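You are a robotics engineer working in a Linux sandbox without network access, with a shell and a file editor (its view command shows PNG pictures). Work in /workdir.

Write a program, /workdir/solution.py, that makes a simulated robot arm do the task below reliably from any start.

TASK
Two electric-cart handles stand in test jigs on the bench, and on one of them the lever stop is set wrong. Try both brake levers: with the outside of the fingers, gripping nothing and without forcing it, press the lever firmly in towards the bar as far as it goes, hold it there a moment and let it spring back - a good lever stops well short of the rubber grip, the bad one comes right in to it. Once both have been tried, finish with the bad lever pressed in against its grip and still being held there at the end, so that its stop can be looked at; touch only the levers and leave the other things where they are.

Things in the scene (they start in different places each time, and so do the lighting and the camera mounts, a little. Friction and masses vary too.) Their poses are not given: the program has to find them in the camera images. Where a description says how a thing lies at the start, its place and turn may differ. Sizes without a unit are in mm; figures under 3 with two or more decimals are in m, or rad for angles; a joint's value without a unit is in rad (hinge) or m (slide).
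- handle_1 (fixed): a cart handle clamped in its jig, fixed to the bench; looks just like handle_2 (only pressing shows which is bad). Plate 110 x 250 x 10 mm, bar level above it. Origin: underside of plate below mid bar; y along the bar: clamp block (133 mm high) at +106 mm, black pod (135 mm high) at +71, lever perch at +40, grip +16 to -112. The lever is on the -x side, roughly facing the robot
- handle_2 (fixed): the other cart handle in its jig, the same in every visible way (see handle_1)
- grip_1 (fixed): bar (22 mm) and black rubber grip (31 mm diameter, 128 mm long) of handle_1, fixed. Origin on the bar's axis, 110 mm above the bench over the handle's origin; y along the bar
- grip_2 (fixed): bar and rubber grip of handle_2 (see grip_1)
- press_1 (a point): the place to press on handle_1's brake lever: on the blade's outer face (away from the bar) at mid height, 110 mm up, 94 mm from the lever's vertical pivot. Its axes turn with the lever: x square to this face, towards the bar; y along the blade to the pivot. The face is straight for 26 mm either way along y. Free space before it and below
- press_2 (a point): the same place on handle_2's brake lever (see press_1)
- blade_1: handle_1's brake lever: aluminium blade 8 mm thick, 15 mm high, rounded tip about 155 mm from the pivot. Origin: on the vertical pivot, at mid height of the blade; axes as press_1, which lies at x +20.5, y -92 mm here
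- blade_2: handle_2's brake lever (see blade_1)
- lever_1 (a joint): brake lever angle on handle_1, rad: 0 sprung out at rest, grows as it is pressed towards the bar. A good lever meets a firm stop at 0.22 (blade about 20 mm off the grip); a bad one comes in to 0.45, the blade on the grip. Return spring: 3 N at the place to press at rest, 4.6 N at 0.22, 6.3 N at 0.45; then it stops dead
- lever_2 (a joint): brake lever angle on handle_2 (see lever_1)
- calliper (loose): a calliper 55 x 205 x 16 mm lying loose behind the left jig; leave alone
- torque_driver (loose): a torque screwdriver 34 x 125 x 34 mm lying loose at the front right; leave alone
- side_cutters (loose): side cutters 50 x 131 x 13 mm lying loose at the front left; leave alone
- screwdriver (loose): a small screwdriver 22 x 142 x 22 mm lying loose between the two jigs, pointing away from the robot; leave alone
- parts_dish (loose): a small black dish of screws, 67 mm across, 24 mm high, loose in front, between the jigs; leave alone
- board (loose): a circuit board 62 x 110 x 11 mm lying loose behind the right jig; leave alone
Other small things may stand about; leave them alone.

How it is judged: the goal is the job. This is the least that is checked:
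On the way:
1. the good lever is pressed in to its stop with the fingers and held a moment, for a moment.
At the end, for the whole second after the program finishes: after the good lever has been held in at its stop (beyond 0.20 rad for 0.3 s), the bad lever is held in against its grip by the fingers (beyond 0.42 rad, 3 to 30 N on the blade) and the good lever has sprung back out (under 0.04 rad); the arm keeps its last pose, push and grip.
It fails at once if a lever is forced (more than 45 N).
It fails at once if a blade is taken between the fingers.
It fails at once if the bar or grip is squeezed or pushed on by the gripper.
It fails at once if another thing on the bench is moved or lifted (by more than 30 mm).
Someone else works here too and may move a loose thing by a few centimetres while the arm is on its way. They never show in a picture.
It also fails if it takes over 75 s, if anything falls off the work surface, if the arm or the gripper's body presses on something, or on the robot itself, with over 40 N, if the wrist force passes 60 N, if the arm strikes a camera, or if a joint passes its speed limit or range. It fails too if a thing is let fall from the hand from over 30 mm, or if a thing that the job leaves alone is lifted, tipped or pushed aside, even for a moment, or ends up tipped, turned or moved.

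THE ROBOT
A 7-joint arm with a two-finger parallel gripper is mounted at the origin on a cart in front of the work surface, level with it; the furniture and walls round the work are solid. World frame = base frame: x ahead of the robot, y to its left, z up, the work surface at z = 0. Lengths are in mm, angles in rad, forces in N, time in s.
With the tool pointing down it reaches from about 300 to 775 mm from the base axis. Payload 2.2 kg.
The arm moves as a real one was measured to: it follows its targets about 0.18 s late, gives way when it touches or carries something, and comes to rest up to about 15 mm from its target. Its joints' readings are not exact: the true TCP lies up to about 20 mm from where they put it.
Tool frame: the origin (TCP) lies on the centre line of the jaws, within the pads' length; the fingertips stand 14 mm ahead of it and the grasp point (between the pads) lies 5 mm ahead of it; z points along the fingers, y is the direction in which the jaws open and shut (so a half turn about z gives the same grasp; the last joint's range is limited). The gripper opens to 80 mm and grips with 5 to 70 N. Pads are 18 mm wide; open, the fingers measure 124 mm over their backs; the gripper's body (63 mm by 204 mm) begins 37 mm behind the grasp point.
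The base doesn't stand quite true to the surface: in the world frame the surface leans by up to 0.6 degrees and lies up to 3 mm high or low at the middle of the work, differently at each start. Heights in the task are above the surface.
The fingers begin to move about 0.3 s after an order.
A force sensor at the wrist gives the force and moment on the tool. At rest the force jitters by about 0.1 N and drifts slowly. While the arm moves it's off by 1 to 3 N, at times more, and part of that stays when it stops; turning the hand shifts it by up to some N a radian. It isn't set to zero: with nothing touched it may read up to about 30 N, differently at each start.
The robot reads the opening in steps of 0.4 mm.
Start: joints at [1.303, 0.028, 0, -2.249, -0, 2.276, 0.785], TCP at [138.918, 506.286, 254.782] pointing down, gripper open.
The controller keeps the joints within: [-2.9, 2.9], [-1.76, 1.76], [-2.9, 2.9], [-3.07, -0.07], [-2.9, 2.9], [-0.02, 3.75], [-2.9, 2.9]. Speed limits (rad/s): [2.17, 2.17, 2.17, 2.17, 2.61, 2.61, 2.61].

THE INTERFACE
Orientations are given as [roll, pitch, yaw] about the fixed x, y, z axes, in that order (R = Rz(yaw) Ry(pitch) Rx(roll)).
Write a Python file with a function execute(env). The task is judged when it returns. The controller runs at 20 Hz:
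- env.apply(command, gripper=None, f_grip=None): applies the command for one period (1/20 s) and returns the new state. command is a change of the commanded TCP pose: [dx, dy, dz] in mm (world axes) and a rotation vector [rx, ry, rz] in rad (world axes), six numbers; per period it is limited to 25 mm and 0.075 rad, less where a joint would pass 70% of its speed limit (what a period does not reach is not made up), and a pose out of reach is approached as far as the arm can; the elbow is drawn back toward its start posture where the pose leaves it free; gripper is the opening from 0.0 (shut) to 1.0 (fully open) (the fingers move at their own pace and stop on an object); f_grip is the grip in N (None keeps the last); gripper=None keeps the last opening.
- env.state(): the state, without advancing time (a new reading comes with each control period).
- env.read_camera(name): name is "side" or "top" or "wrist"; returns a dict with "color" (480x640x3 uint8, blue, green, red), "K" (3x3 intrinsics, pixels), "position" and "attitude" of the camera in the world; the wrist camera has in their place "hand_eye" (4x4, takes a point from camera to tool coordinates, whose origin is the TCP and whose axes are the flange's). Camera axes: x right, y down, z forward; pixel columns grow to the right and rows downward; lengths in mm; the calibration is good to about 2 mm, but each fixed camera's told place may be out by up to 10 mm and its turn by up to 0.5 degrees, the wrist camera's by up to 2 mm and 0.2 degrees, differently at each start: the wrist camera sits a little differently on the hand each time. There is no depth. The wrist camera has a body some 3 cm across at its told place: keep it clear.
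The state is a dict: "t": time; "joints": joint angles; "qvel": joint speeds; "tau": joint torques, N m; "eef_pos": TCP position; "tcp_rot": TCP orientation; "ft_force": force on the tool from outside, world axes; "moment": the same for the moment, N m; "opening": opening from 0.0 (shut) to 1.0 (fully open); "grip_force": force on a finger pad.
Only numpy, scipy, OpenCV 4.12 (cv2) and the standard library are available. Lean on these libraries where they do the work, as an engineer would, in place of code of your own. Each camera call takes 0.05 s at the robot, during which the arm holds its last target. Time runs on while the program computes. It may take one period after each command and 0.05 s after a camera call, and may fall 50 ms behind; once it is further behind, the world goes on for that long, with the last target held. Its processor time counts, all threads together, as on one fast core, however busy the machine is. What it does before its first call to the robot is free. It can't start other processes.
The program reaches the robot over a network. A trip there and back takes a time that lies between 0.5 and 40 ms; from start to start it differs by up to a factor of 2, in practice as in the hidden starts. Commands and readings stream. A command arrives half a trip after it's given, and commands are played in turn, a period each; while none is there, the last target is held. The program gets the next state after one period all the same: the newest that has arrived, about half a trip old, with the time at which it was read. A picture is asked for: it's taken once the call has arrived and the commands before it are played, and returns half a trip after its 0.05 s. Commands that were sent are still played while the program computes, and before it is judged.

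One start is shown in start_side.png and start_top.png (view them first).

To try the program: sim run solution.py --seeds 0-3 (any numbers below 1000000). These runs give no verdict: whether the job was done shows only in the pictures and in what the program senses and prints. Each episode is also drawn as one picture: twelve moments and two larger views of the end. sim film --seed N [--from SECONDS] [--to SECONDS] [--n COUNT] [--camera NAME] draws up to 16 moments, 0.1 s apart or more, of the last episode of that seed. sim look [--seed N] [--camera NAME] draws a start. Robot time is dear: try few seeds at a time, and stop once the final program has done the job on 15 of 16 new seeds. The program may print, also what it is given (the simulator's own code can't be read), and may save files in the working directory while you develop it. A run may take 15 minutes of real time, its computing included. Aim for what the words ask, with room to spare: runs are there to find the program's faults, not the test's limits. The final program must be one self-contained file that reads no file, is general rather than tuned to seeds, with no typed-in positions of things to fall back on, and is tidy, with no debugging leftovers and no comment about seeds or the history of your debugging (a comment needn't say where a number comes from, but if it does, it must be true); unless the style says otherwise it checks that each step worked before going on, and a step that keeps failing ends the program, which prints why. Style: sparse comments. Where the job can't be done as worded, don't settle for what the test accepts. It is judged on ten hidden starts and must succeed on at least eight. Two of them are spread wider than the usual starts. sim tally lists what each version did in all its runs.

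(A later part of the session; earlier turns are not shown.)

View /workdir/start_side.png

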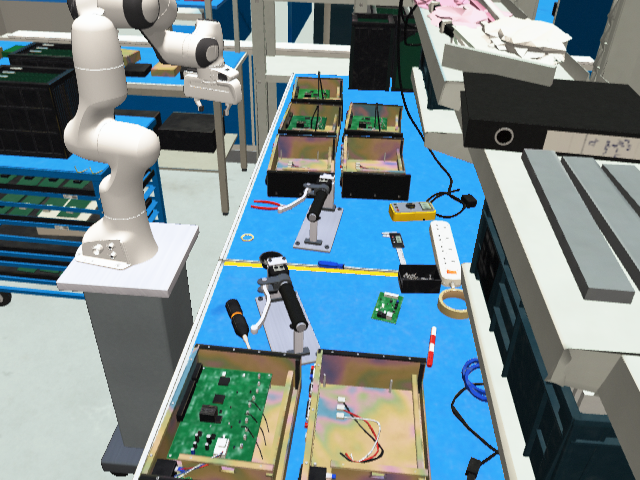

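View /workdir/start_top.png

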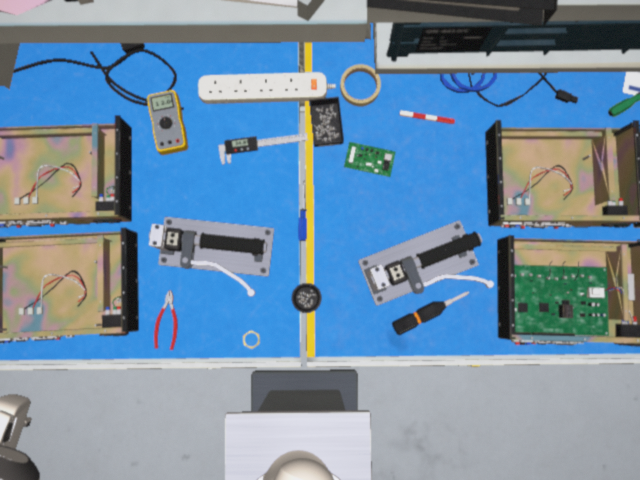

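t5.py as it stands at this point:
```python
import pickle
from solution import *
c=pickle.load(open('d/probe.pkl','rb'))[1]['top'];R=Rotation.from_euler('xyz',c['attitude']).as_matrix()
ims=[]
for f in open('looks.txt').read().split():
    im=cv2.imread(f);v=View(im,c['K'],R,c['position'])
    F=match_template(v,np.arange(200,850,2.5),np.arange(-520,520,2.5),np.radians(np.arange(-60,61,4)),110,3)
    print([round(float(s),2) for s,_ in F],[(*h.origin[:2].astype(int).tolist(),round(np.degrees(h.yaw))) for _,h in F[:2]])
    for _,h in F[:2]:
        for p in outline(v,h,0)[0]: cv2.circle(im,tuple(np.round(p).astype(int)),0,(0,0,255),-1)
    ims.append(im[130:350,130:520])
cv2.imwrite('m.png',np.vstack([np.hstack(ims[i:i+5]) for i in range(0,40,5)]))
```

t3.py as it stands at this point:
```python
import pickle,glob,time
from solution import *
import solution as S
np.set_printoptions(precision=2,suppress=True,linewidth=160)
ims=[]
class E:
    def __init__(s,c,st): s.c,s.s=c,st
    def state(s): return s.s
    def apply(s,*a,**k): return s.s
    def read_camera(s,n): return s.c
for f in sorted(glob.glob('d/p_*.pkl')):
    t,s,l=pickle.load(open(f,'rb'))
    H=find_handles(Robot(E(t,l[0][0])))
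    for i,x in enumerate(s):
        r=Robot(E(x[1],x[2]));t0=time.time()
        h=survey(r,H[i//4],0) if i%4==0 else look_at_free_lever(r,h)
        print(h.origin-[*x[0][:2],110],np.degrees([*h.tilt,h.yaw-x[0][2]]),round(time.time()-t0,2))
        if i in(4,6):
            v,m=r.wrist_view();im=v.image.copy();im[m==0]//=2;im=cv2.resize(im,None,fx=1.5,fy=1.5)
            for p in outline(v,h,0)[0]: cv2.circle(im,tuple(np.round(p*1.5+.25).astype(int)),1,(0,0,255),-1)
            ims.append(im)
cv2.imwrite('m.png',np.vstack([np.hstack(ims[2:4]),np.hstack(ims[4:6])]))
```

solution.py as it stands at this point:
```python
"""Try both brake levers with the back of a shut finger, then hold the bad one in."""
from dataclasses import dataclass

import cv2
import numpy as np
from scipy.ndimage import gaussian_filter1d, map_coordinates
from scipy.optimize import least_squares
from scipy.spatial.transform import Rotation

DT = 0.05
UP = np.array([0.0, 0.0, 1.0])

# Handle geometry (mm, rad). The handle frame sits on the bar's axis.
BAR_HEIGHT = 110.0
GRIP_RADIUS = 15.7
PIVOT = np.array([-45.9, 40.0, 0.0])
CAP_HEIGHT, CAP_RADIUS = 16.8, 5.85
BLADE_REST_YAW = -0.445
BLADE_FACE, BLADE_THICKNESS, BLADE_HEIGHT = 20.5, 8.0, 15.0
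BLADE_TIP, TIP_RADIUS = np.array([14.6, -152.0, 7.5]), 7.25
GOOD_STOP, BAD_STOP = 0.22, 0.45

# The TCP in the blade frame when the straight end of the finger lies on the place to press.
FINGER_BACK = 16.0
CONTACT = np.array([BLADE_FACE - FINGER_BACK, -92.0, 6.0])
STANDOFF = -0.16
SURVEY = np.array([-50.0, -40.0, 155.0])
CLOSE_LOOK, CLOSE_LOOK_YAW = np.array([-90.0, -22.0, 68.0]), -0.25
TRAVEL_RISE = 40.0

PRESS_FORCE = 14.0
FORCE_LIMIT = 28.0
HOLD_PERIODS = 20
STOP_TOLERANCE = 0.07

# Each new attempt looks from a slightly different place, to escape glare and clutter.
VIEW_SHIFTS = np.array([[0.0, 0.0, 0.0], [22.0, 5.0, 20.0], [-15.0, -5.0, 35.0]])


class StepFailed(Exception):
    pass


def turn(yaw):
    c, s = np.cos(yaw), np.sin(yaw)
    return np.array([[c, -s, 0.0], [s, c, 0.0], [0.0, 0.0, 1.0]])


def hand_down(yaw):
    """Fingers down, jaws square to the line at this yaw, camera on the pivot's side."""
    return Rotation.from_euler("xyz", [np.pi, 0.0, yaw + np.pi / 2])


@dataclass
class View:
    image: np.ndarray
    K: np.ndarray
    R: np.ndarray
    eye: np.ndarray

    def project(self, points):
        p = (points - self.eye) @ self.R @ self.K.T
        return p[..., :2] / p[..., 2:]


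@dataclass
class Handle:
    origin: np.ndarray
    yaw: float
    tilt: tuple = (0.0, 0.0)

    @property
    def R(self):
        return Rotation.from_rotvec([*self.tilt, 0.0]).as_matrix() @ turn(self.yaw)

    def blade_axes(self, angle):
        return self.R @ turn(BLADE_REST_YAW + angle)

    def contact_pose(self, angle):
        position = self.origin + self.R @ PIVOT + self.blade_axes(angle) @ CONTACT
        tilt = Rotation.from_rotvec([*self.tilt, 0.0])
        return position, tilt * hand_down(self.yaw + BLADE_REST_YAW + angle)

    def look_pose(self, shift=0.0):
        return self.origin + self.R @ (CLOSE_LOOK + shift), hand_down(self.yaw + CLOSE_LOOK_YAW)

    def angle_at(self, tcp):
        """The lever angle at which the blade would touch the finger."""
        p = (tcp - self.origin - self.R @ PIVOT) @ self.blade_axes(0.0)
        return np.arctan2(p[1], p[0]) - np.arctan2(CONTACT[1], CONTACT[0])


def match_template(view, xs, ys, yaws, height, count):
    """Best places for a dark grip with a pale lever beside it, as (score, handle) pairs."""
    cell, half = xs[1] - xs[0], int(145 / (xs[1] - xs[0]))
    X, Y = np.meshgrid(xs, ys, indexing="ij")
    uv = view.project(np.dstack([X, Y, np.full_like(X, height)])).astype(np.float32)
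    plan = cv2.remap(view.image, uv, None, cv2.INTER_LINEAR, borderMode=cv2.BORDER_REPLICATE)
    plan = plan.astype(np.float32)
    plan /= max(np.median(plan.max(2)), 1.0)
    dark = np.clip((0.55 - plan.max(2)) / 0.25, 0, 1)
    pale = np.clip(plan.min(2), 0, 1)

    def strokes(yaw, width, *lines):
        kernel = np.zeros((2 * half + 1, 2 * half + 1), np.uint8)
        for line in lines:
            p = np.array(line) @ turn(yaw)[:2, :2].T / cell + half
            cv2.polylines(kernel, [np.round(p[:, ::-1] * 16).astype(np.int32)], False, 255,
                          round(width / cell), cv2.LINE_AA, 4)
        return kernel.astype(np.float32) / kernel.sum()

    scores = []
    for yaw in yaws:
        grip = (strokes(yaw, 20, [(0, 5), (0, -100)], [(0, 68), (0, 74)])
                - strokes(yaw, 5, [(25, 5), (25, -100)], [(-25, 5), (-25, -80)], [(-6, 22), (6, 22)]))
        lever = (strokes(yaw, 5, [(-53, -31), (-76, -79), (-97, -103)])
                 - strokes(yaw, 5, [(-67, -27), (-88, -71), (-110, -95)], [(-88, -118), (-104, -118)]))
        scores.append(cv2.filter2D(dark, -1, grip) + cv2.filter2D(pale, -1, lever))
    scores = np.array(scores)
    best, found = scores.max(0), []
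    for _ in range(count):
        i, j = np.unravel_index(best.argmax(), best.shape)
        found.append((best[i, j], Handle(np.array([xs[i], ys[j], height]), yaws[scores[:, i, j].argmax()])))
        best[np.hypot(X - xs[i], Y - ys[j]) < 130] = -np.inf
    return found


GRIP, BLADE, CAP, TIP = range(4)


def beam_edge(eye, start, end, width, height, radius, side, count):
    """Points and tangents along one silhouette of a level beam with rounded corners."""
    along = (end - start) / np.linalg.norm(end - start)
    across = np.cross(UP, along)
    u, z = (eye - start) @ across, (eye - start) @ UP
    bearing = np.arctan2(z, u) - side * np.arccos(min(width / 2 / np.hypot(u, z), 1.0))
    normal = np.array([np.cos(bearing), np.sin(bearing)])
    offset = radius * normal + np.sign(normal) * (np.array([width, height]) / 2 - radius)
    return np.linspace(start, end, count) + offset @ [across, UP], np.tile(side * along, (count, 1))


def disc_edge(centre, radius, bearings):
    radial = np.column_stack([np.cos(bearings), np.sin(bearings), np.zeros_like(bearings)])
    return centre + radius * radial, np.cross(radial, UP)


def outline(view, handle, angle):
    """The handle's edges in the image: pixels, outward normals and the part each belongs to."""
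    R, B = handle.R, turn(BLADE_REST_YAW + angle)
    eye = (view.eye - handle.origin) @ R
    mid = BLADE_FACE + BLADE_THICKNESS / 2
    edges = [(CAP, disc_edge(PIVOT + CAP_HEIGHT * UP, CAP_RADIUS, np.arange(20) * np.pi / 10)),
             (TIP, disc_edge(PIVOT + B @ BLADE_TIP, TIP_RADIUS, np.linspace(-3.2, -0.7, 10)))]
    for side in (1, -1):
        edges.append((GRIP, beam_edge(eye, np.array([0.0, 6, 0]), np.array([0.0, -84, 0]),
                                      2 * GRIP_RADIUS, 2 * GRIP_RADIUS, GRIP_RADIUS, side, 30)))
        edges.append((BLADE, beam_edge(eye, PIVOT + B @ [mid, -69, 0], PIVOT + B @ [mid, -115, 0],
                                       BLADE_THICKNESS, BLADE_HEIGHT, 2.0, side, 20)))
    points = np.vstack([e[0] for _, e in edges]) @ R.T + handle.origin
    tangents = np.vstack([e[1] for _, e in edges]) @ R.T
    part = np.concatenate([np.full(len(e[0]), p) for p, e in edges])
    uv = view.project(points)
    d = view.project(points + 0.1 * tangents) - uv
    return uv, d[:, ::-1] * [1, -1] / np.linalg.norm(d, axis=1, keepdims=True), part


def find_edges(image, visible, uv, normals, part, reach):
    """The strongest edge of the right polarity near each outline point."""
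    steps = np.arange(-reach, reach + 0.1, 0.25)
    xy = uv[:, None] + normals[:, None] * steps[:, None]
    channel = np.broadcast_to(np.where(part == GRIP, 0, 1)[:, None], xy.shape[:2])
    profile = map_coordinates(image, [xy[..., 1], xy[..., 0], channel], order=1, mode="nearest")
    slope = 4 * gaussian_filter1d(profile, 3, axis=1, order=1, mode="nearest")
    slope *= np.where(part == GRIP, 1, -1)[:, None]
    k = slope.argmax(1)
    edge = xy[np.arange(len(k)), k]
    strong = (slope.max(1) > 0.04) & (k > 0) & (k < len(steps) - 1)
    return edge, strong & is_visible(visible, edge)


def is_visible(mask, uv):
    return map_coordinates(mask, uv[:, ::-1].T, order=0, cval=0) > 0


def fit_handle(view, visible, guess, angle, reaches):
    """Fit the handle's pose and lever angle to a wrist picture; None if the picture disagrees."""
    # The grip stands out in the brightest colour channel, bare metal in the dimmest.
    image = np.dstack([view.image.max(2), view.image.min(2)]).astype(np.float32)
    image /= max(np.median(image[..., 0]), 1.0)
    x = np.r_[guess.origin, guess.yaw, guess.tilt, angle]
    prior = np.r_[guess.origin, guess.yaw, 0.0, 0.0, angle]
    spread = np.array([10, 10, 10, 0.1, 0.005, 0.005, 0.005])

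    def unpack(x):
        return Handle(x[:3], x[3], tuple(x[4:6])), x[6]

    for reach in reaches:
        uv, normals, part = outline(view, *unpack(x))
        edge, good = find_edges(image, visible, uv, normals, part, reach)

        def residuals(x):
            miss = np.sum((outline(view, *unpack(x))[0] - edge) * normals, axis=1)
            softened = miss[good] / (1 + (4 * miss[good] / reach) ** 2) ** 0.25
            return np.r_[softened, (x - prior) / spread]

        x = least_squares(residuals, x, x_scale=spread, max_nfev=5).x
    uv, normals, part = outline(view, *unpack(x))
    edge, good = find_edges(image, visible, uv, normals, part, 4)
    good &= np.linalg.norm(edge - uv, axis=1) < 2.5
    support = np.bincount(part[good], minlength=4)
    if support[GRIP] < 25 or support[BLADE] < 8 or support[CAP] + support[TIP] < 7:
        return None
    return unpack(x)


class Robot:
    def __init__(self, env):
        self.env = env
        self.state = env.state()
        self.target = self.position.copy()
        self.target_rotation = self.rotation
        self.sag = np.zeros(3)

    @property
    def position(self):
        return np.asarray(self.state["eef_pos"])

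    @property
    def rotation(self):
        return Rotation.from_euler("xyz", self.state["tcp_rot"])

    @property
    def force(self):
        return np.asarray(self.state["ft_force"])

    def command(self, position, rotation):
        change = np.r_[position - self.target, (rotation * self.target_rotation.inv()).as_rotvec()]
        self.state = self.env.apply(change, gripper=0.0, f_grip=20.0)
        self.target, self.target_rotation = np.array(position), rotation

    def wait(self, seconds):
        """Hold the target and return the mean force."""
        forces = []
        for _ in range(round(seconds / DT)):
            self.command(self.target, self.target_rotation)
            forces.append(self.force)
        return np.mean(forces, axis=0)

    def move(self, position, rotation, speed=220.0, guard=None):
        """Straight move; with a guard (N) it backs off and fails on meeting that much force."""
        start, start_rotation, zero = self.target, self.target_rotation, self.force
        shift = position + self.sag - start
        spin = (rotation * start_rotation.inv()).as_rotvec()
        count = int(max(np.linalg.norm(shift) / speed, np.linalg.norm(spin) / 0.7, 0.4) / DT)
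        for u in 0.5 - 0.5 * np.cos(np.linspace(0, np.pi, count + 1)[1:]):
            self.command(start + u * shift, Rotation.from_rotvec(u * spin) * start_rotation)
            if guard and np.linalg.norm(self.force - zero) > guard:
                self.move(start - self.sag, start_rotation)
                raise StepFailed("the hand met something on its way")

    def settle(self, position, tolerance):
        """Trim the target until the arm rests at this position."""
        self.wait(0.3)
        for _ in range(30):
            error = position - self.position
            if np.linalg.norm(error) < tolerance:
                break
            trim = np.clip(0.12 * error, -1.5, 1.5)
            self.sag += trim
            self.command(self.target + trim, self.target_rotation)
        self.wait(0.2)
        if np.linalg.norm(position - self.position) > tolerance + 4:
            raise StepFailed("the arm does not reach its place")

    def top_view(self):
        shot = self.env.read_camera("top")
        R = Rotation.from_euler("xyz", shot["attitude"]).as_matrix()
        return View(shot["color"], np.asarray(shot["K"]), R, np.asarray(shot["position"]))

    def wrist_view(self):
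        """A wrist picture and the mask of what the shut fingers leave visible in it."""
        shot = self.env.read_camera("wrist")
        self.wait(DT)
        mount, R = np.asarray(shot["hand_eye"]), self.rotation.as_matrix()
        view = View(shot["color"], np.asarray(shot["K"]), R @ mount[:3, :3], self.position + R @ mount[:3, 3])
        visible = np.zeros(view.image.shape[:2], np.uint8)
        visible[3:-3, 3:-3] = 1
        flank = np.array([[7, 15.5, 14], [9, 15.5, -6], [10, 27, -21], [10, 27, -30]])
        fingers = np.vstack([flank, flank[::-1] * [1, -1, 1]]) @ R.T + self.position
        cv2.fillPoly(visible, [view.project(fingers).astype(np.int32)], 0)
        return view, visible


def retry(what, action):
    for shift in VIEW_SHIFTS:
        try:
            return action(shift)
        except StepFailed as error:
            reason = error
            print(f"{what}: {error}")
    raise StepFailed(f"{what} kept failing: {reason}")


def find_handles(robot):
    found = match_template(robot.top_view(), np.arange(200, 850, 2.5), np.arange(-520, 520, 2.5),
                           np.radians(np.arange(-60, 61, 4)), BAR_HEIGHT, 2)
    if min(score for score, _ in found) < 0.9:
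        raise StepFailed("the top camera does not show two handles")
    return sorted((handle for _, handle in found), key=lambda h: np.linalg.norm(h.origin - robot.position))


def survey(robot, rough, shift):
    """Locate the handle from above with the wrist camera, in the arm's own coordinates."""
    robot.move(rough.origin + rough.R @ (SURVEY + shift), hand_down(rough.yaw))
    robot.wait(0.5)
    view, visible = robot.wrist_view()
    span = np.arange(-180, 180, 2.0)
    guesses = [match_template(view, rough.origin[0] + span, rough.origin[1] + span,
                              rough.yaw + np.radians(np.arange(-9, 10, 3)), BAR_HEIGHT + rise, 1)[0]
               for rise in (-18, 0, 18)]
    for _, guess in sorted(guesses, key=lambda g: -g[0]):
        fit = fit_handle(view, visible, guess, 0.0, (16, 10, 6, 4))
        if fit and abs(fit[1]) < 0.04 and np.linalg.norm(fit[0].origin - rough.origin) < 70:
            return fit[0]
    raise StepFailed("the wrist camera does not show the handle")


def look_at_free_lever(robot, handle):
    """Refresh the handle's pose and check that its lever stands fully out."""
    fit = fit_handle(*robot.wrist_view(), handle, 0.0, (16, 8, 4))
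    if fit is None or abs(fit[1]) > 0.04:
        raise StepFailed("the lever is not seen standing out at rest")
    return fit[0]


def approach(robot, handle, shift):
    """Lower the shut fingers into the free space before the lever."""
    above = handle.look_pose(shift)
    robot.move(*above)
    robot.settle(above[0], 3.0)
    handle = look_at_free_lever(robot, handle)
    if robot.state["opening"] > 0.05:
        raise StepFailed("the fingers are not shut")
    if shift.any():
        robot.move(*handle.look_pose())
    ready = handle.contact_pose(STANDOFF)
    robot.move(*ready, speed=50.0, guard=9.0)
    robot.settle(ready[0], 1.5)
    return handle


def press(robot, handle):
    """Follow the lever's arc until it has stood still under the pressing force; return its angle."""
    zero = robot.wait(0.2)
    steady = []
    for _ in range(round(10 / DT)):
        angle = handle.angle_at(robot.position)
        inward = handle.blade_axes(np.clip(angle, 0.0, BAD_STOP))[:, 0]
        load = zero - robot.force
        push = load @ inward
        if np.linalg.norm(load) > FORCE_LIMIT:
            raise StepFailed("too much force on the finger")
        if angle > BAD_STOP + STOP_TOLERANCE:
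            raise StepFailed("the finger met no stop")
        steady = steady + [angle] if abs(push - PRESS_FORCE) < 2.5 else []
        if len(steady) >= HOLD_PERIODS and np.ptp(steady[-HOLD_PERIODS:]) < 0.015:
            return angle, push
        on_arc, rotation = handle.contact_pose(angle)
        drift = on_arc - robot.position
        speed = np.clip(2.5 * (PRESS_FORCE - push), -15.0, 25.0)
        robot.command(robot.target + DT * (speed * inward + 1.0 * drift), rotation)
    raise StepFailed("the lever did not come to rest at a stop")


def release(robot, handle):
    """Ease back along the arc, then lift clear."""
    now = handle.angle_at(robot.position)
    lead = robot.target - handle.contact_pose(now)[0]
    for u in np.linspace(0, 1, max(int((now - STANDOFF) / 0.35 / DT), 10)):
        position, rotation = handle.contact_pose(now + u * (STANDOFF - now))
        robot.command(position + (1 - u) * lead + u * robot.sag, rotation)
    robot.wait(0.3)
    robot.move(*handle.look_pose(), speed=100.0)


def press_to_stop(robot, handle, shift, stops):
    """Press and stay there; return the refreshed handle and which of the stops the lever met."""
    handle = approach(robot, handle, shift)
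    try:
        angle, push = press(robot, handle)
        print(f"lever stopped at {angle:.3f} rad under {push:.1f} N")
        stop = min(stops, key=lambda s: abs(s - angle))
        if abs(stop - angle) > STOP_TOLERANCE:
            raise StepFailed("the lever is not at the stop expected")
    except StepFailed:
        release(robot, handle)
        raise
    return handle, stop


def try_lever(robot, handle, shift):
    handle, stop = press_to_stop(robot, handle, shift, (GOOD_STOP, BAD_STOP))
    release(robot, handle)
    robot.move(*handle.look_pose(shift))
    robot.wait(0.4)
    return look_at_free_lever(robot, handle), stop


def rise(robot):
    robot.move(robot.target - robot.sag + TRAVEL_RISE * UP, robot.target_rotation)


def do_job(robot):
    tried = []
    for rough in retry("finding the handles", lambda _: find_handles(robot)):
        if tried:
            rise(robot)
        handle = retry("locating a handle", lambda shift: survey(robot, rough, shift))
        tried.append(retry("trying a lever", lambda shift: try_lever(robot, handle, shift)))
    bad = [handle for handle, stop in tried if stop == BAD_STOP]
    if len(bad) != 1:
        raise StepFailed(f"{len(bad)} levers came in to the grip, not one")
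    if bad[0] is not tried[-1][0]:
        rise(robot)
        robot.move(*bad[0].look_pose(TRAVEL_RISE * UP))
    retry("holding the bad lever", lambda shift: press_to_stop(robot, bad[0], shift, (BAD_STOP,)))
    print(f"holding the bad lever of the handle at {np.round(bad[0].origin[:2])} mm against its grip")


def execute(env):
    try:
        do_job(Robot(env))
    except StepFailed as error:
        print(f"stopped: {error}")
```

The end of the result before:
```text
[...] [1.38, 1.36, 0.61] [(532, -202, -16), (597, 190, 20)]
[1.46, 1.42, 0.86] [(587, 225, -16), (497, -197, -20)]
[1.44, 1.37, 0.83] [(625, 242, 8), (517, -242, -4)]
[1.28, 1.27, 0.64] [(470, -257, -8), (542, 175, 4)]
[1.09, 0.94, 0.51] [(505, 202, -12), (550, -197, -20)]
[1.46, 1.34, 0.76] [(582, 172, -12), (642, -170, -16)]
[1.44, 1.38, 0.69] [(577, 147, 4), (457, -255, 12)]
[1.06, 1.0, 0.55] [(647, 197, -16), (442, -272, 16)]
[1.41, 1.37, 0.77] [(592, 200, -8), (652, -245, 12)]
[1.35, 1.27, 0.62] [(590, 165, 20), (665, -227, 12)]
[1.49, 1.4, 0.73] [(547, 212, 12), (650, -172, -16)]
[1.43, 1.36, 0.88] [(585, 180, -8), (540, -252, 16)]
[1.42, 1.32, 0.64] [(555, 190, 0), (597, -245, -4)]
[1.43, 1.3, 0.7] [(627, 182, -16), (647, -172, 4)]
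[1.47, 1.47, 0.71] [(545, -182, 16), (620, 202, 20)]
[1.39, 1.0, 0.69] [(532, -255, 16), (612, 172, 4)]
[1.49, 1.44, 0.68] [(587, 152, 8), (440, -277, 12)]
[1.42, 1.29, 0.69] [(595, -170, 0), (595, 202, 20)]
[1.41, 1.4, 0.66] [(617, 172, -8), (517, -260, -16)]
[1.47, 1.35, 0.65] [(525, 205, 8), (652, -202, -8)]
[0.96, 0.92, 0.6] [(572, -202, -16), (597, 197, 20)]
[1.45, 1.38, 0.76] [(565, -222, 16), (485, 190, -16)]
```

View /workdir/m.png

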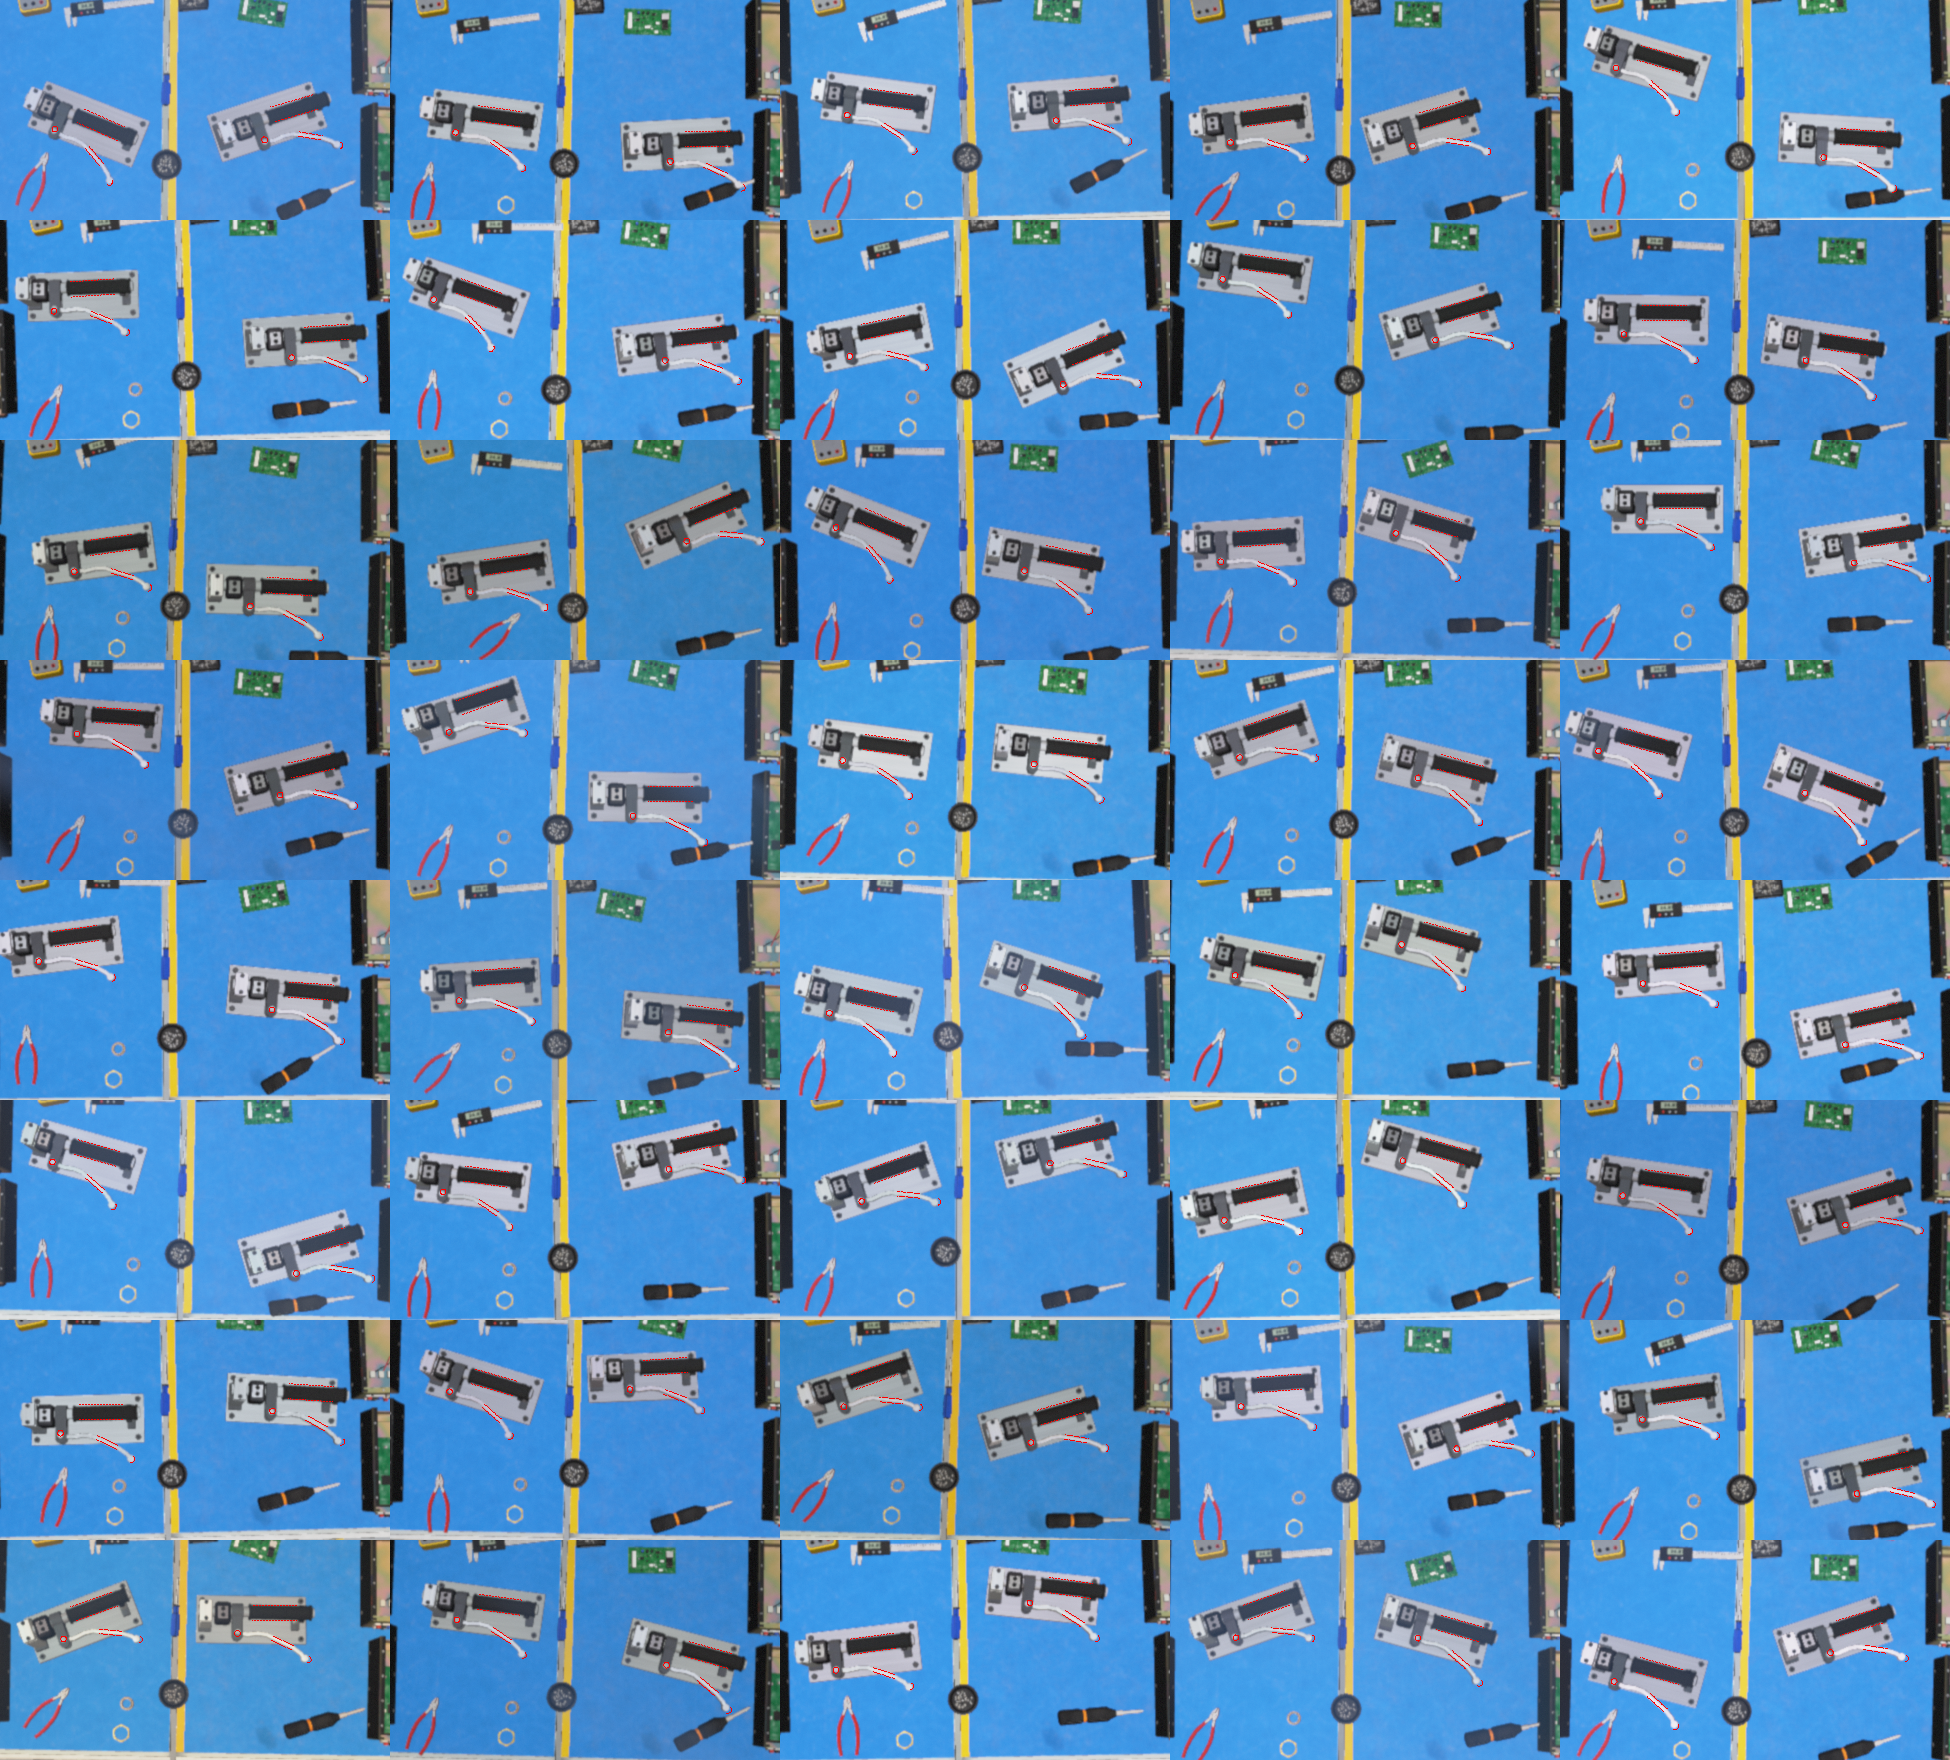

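```bash
cd /workdir; sed -i 's|(0.55 - plan.max(2)) / 0.25|(0.8 - plan.max(2)) / 0.35|; s|in found) < 0.9|in found) < 0.8|' solution.py; python3 t5.py | cut -d']' -f1 | tr -d '[,' | awk '{if(m==""||$2<m)m=$2; if($3>x)x=$3; if(g==""||$2-$3<g)g=$2-$3} END{print "min true",m,"max false",x,"min gap",g}'
cat solution.py rec.py > dev.py; sim run dev.py --seeds 116 ; sim run dev.py --seeds 125; sim run dev.py --seeds 127;  sim run dev.py --seeds 138
```

```text
min true 1.29 max false 0.93 min gap 0.42
seed 116: ran (46.64 s, 0.6 s of it while the program computed)
  peaks (forces smoothed over 0.04 s; joint_speed as a share of its limit): {'wrist_N': 15.95, 'joint_speed': 0.41}
  printed:
      fit (array([654.8, 175.8, 117.4]), array([-1.7,  5.8,  7.4]), array([ 0.351,  0.008, -0.01 ,  0.001]))
      fit (array([653. , 176.9, 121.9]), array([-1.7,  1.1,  4.5]), array([ 0.349, -0.   , -0.009, -0.004]))
    lever stopped at 0.442 rad under 13.6 N
      fit (array([653.5, 176.6, 121.7]), array([ 0.5, -0.3, -0.2]), array([ 0.349, -0.001, -0.009, -0.004]))
      fit (array([ 475.4, -222.9,  116.2]), array([ -0.6,   1.6, -11.8]), array([ 0.018, -0.003, -0.004,  0.002]))
      fit (array([ 475.5, -220.2,  117.9]), array([0.1, 2.8, 1.7]), array([ 0.023, -0.004, -0.003, -0.002]))
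    lever stopped at 0.220 rad under 13.7 N
      fit (array([ 475.5, -220.9,  117.6]), array([ 0. , -0.7, -0.3]), array([ 0.022, -0.006, -0.006, -0.002]))
      fit (array([653.6, 176.5, 121.2]), array([ 0.1, -0.2, -0.5]), array([ 0.352, -0.002, -0.001,  0.024]))
    lever stopped at 0.438 rad under 13.8 N
    holding the bad lever of the handle at [654. 177.] mm against its grip
    d/r_36692.pkl
seed 116 drawn, picture: /workdir/pics/film_7_116.png
1 run
seed 125: ran (44.76 s, 0.57 s of it while the program computed)
  peaks (forces smoothed over 0.04 s; joint_speed as a share of its limit): {'wrist_N': 15.91, 'joint_speed': 0.44}
  printed:
      fit (array([628.8, 197. , 116.1]), array([2.3, 3. , 6.1]), array([-0.247, -0.   , -0.012, -0.002]))
      fit (array([627.2, 198.2, 120. ]), array([-1.6,  1.1,  3.9]), array([-0.248,  0.002, -0.006,  0.001]))
    lever stopped at 0.211 rad under 13.6 N
      fit (array([627.7, 197.8, 119.8]), array([ 0.5, -0.3, -0.1]), array([-0.246,  0.001, -0.004,  0.018]))
      fit (array([ 421. , -283.1,  112.9]), array([2. , 3.9, 2.9]), array([ 0.305, -0.008, -0.001,  0.003]))
      fit (array([ 420.9, -280.3,  113.2]), array([-0.1,  2.8,  0.3]), array([ 0.314, -0.008,  0.   ,  0.027]))
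    lever stopped at 0.426 rad under 13.9 N
      fit (array([ 420.6, -280.9,  112.9]), array([-0.3, -0.7, -0.2]), array([ 0.311, -0.005, -0.007, -0.001]))
      fit (array([ 420.6, -280.5,  113.2]), array([0. , 0.5, 0.3]), array([ 0.314, -0.007, -0.002,  0.009]))
    lever stopped at 0.429 rad under 13.4 N
    holding the bad lever of the handle at [ 421. -281.] mm against its grip
    d/r_36539.pkl
seed 125 drawn, picture: /workdir/pics/film_8_125.png
1 run
seed 127: ran (43.07 s, 0.62 s of it while the program computed)
  peaks (forces smoothed over 0.04 s; joint_speed as a share of its limit): {'wrist_N': 16.0, 'joint_speed': 0.41}
  printed:
      fit (array([577.9, 154.8, 112.6]), array([-0.1,  3.8,  2.6]), array([ 0.339,  0.002, -0.005, -0.001]))
      fit (array([576.4, 156.7, 115.3]), array([-1.5,  1.9,  2.7]), array([ 0.341,  0.   , -0.008, -0.003]))
    lever stopped at 0.216 rad under 13.5 N
      fit (array([576.8, 156.1, 115.3]), array([ 0.4, -0.5, -0.1]), array([ 0.341, -0.001, -0.008, -0.003]))
      fit (array([ 639.8, -239.9,  115.4]), array([0.8, 7.6, 5.4]), array([ 0.258, -0.007, -0.001,  0.002]))
      fit (array([ 639.2, -236.7,  115.5]), array([-0.6,  3.1,  0.2]), array([ 0.266, -0.006, -0.005, -0.002]))
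    lever stopped at 0.440 rad under 13.0 N
      fit (array([ 639.2, -237.4,  115.1]), array([-0. , -0.7, -0.4]), array([ 0.266, -0.006, -0.006, -0.002]))
      fit (array([ 638.7, -237. ,  115.4]), array([-0.5,  0.4,  0.3]), array([ 0.266, -0.006, -0.004, -0.002]))
    lever stopped at 0.445 rad under 13.3 N
    holding the bad lever of the handle at [ 639. -237.] mm against its grip
    d/r_36120.pkl
seed 127 drawn, picture: /workdir/pics/film_9_127.png
1 run
seed 138: ran (43.88 s, 0.59 s of it while the program computed)
  peaks (forces smoothed over 0.04 s; joint_speed as a share of its limit): {'wrist_N': 15.97, 'joint_speed': 0.41}
  printed:
      fit (array([603.9, 178.4, 112.5]), array([-1.6,  3.4,  2.5]), array([ 0.36 , -0.002, -0.004, -0.001]))
      fit (array([603. , 180.6, 114.9]), array([-0.9,  2.2,  2.4]), array([ 0.361, -0.002, -0.007, -0.002]))
    lever stopped at 0.234 rad under 13.9 N
      fit (array([603.4, 180.3, 114.7]), array([ 0.4, -0.3, -0.2]), array([ 0.362, -0.002, -0.007, -0.003]))
      fit (array([ 577.1, -227.3,  114.1]), array([3.6, 2.2, 4.1]), array([-0.257, -0.005, -0.001,  0.001]))
      fit (array([ 577.8, -224.5,  116. ]), array([0.7, 2.8, 1.9]), array([-0.253, -0.006, -0.004, -0.003]))
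    lever stopped at 0.458 rad under 13.6 N
      fit (array([ 578., -225.,  116.]), array([ 0.2, -0.5, -0. ]), array([-0.253, -0.007, -0.005, -0.003]))
      fit (array([ 577.9, -224.7,  116. ]), array([-0.1,  0.3,  0.1]), array([-0.252, -0.007, -0.005, -0.003]))
    lever stopped at 0.457 rad under 13.7 N
    holding the bad lever of the handle at [ 578. -225.] mm against its grip
    d/r_36409.pkl
seed 138 drawn, picture: /workdir/pics/film_10_138.png
1 run
```

```bash
cd /workdir; cat > t6.py <<'E'
import pickle,glob
from solution import *
np.set_printoptions(precision=1,suppress=True,linewidth=160)
class E:
    def __init__(s,c,st): s.c,s.s=c,st
    def state(s): return s.s
    def apply(s,*a,**k): return s.s
    def read_camera(s,n): return s.c
ims=[];rng=np.random.default_rng(0)
for f in sorted(glob.glob('d/r_*.pkl')):
    log,shots,marks=pickle.load(open(f,'rb'))
    i=marks[-1][0];z=log[i][1]['ft_force'];F=[np.linalg.norm(l[1]['ft_force']-z) for l in log[-24:]]
    print(f,'final |F|',round(min(F),1),round(max(F),1))
    for n,c,st in shots[1:]:
        if not 160<st['eef_pos'][2]<230: continue
        h=min((Handle(*m[2:]) for m in marks),key=lambda h:np.linalg.norm(h.origin-st['eef_pos']))
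        v,m=Robot(E(c,st)).wrist_view();A=[]
        for k in range(8):
            r=fit_handle(v,m,Handle(h.origin+rng.uniform(-3.5,3.5,3),h.yaw+rng.uniform(-.01,.01)),0,(16,8,4))
            A.append(np.r_[r[0].origin,r[1]*1000] if r else np.full(4,np.nan))
            if r and abs(r[1])>.015: bad=r
        A=np.array(A);print('  ',A[:,3],np.ptp(A[:,:3],axis=0))
        if np.nanmax(abs(A[:,3]))>15:
            im=v.image.copy()
            for p in outline(v,*bad)[0]: cv2.circle(im,tuple(np.round(p).astype(int)),1,(0,0,255),-1)
            ims.append(im)
if ims: cv2.imwrite('m.png',np.hstack(ims[:3]))
E
OMP_NUM_THREADS=1 python3 t6.py
```

View /workdir/m.png

```text
d/r_36120.pkl final |F| 15.9 16.2
   [-3.1 -3.  -3.3 -3.2 -3.1 -3.2 -3.3 -3.2] [0. 0. 0.]
   [-3.4 -3.4 -3.2 -3.4 -3.3 -3.4 -3.4 -3.3] [0.  0.  0.1]
   [-1.8 -1.9 -1.8 -1.9 -1.9 -2.  -1.9 -2. ] [0.  0.  0.1]
   [-2.2 -2.3 -2.3 -2.  -2.3 -2.2 -2.2 -2.2] [0. 0. 0.]
   [-1.6 -1.7 -1.6 -1.6 -1.7 -1.7 -1.8 -1.6] [0.  0.  0.1]
d/r_36409.pkl final |F| 15.8 16.3
   [-2.1 -2.1 -2.3 -2.2 -2.2 -2.1 -2.1 -2.1] [0. 0. 0.]
   [-3.1 -2.9 -3.  -3.  -3.1 -2.8 -3.3 -3. ] [0.  0.  0.1]
   [-3.1 -2.9 -3.  -2.9 -3.  -2.9 -2.9 -2.9] [0.  0.  0.1]
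   [-2.9 -2.7 -2.7 -2.7 -2.8 -2.7 -2.7 -2.6] [0. 0. 0.]
   [-2.9 -2.9 -2.8 -2.9 -2.8 -2.8 -2.8 -2.8] [0. 0. 0.]
d/r_36539.pkl final |F| 14.2 14.7
   [23.8 -1.8 23.  -2.5 -2.  23.3 -3.  -2.6] [0.1 0.2 0.2]
   [21.8 17.3 22.  22.7 24.4 19.5  8.3 22.6] [0.1 0.1 0.2]
   [ 9.5  nan 24.5 27.1 -1.7 27.  26.2 27.1] [nan nan nan]
   [-0.6 -0.9 -0.7 -0.7 -0.6 -0.9 -0.6 -0.7] [0.  0.  0.1]
   [ 8.7 26.1 23.9 24.  23.2  6.6 24.  24.7] [0.1 0.1 0.3]
d/r_36692.pkl final |F| 16.1 16.4
   [-3.8 -3.9 -3.7 -3.8 -3.6 -3.5 -3.9 -3.3] [0.  0.  0.1]
   [-3.2 -3.4 -3.5 -3.2 -3.2 -3.3 -3.6 -3.2] [0.  0.1 0.1]
   [-0.9 -2.5  5.   0.7 -2.7  nan  2.7 -1.2] [nan nan nan]
   [-2.3 -2.3 -2.4 -2.3 -2.3 -2.2 -2.4 -2.3] [0.  0.  0.1]
   [-3.8 15.2  7.7 20.1 18.8 -1.6 -3.3 15.1] [0.2 0.2 0.2]
d/r_37256.pkl final |F| 16.1 16.5
   [-1.8 -1.8 -1.8 -2.1 -1.8 -1.8 -1.9 -1.8] [0. 0. 0.]
   [-2.5 -2.4 -2.5 -2.6 -2.5 -2.6 -2.5 -2.6] [0. 0. 0.]
   [-2.2 -2.1 -2.1 -2.  -2.1 -2.  -2.  -2.1] [0. 0. 0.]
   [-1.5 -1.5 -1.5 -1.5 -1.5 -1.5 -1.5 -1.4] [0.  0.  0.1]
   [-1.9 -1.8 -1.8 -1.9 -1.9 -2.  -1.8 -1.9] [0. 0. 0.]
d/r_37866.pkl final |F| 15.0 15.6
   [-1.8 -1.8 -2.  -1.9 -1.7 -2.  -1.9 -1.9] [0.  0.  0.1]
   [-2.2 -2.2 -2.1 -2.2 -2.2 -2.2 -2.2 -2.2] [0. 0. 0.]
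   [-0.2  0.1  0.1 -0.1 -0.1  0.3  0.1  0.2] [0.  0.  0.1]
   [-0.6 -0.6 -0.1 -0.5 -0.5 -0.6 -0.6 -0.7] [0.  0.  0.1]
   [-2.5 -2.5 -2.6 -2.5 -2.6 -2.6 -2.5 -2.5] [0. 0. 0.]
```

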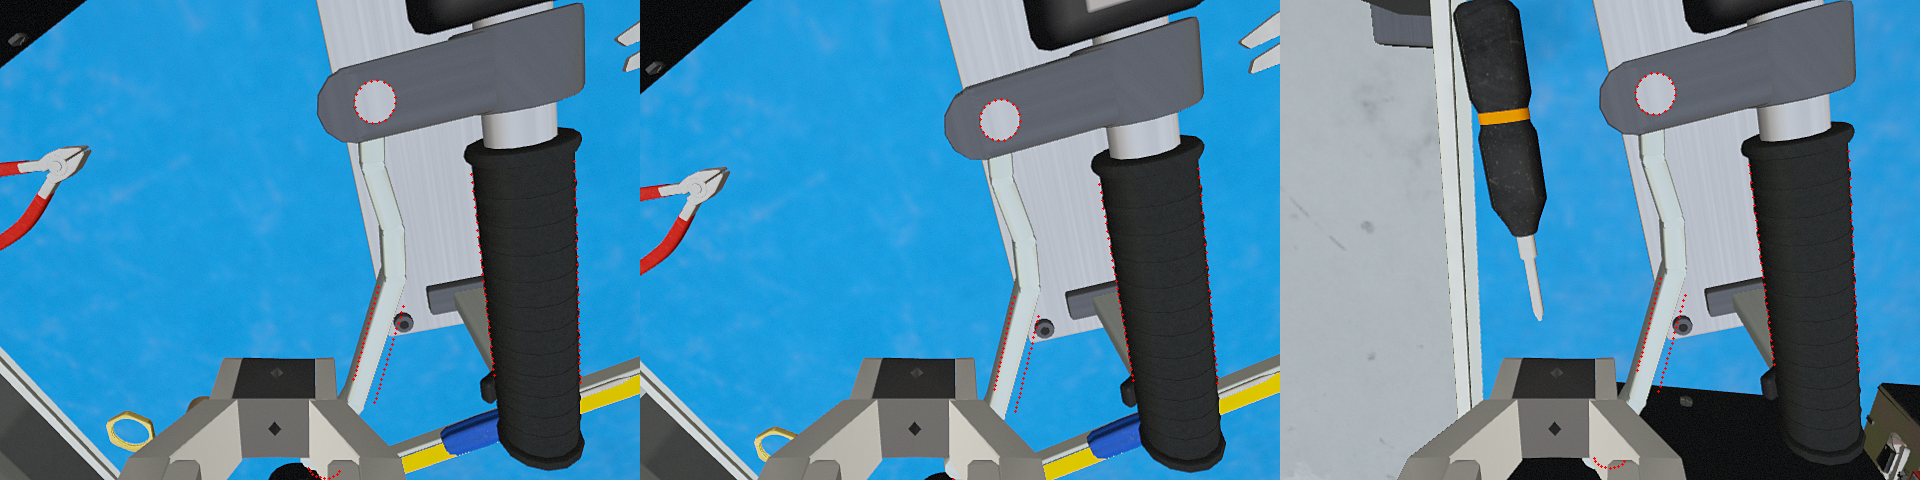

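```bash
cd /workdir; python3 - <<'E'
s=open('solution.py').read()
def rep(a,b):
    global s
    assert a in s,a
    s=s.replace(a,b)
rep('''    # The grip stands out in the brightest colour channel, bare metal in the dimmest.
    image = np.dstack([view.image.max(2), view.image.min(2)]).astype(np.float32)
    image /= max(np.median(image[..., 0]), 1.0)
''','''    image = contrast_planes(view.image)
''')
rep('''def find_edges(''','''def contrast_planes(colour):
    """One plane for each part, in which that part is brighter than what lies round it."""
    level = max(np.median(colour.max(2)), 1.0)
    high, low = colour.max(2) / level, colour.min(2) / level
    greyness = low / (high + 0.15)
    return np.dstack([-high, greyness, low, greyness])


def find_edges(''')
rep("np.where(part == GRIP, 0, 1)[:, None]","part[:, None]")
rep('''    slope = 4 * gaussian''','''    slope = -4 * gaussian''')
rep('''    slope *= np.where(part == GRIP, 1, -1)[:, None]
''','')
open('solution.py','w').write(s)
E
OMP_NUM_THREADS=1 python3 t6.py; OMP_NUM_THREADS=1 python3 t3.py | awk 'NR%4==1'
cat > t7.py <<'E'
exec(open('t6.py').read().split("ims=[]")[0])
rng=np.random.default_rng(1);bad=n=0;errs=[]
for f in sorted(glob.glob('d/r_*.pkl')):
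    log,shots,marks=pickle.load(open(f,'rb'))
    for _,c,st in shots[1:]:
        if st['eef_pos'][2]<240: continue
        h=min((Handle(*m[2:]) for m in marks),key=lambda h:np.linalg.norm(h.origin-st['eef_pos']))
        for k in range(6):
            im=c['color']*rng.uniform(.45,1.15)*rng.uniform(.9,1.1,3)+rng.uniform(0,45)+rng.normal(0,4,(480,640,3))
            dz=rng.uniform(-25,25);s2=dict(st,eef_pos=st['eef_pos']+[0,0,dz-(h.origin[2]-110)])
            true=h.origin+s2['eef_pos']-st['eef_pos']
            n+=1
            try:
                r=survey(Robot(E(dict(c,color=np.clip(im,0,255).astype('u1')),s2)),Handle(np.r_[true[:2]+rng.uniform(-35,35,2),110],h.yaw+rng.uniform(-.1,.1)),0)
                errs.append(r.origin-true)
            except StepFailed: bad+=1
print(bad,n,abs(np.array(errs)).max(0))
E
OMP_NUM_THREADS=1 python3 t7.py
```

```text
d/r_36120.pkl final |F| 15.9 16.2
   [-2.5 -2.6 -2.5 -2.4 -2.5 -2.3 -2.5 -2.6] [0. 0. 0.]
   [-2.6 -2.7 -2.6 -2.7 -2.7 -2.5 -2.6 -2.6] [0. 0. 0.]
   [-1.1 -1.1 -1.1 -1.1 -1.1 -1.2 -1.1 -1.1] [0.  0.  0.1]
   [-1.3 -1.2 -1.3 -1.3 -1.4 -1.5 -1.4 -1.4] [0.  0.  0.1]
   [-1.  -1.  -1.1 -1.2 -1.1 -1.1 -1.1 -1. ] [0.  0.  0.1]
d/r_36409.pkl final |F| 15.8 16.3
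   [-1.6 -1.6 -1.6 -1.5 -1.6 -1.7 -1.5 -1.6] [0.  0.  0.1]
   [-2.1 -2.1 -2.1 -2.1 -1.9 -2.3 -2.2 -2. ] [0.  0.  0.1]
   [-2.  -1.9 -1.9 -1.9 -1.9 -2.  -2.  -2. ] [0.  0.  0.1]
   [-2.1 -2.1 -2.  -2.1 -1.9 -2.1 -2.1 -2. ] [0. 0. 0.]
   [-1.8 -1.9 -1.7 -1.8 -1.8 -1.7 -1.7 -1.8] [0. 0. 0.]
d/r_36539.pkl final |F| 14.2 14.7
   [-2.2 -2.5 -2.2 -2.4 -2.5 -2.3 -2.4 -2.3] [0. 0. 0.]
   [-2.7 -2.8 -2.8 -2.6 -2.7 -2.7 -2.8 -2.7] [0.  0.  0.1]
   [-0.3 -0.4 -0.4 -0.3 -0.4 -0.3 -0.4 -0.2] [0.  0.  0.1]
   [-0.9 -0.9 -0.8 -0.9 -0.9 -0.8 -0.8 -0.9] [0. 0. 0.]
   [-0.  -0.2 -0.2 -0.2 -0.3 -0.3 -0.2 -0.3] [0.  0.  0.1]
d/r_36692.pkl final |F| 16.1 16.4
   [-2.8 -2.9 -3.  -2.8 -2.7 -2.9 -2.9 -2.9] [0. 0. 0.]
   [-2.7 -2.7 -2.7 -2.7 -2.7 -2.7 -2.8 -2.6] [0. 0. 0.]
   [-2.  -1.8 -1.9 -1.9 -1.8 -1.9 -2.  -1.9] [0. 0. 0.]
   [-1.6 -1.5 -1.6 -1.5 -1.5 -1.6 -1.4 -1.6] [0. 0. 0.]
   [-2.8 -2.5 -2.6 -2.5 -2.5 -2.6 -2.5 -2.5] [0.  0.  0.1]
d/r_37256.pkl final |F| 16.1 16.5
   [-1.4 -1.4 -1.4 -1.3 -1.4 -1.6 -1.4 -1.4] [0. 0. 0.]
   [-1.9 -1.9 -2.  -1.9 -2.  -2.1 -2.  -2. ] [0. 0. 0.]
   [-1.1 -1.  -1.1 -1.  -1.2 -1.  -1.  -1.1] [0. 0. 0.]
   [-1.  -0.8 -0.7 -0.8 -0.8 -0.9 -0.9 -1. ] [0.  0.  0.1]
   [-1.  -1.  -0.9 -1.  -1.  -1.1 -1.  -1.1] [0. 0. 0.]
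d/r_37866.pkl final |F| 15.0 15.6
   [-0.6 -0.6 -0.7 -0.7 -0.7 -0.8 -0.6 -0.7] [0.  0.  0.1]
   [-1.  -1.  -1.  -1.  -1.  -1.1 -1.  -1.1] [0. 0. 0.]
   [0.9 0.9 0.8 0.9 0.9 1.  1.  1. ] [0. 0. 0.]
   [0.2 0.3 0.3 0.2 0.2 0.2 0.2 0.1] [0.  0.  0.1]
   [-1.4 -1.5 -1.6 -1.3 -1.4 -1.5 -1.3 -1.4] [0. 0. 0.]
[ 1.53 -6.93  4.79] [ 0.18 -0.61  1.85] 0.21
[  0.94 -12.83   4.  ] [-0.04 -0.34  0.14] 0.2
[ 2.5  -1.37  8.05] [ 0.12 -0.4   3.47] 0.21
[-3.57 -6.08  9.12] [-0.29  0.01  3.43] 0.2
[ 16.04 -13.88   8.44] [-0.42  0.23  1.03] 0.19
[  6.26 -22.33   7.46] [-0.02 -0.05  3.8 ] 0.19
0 72 [1.6 3.  3.7]
```

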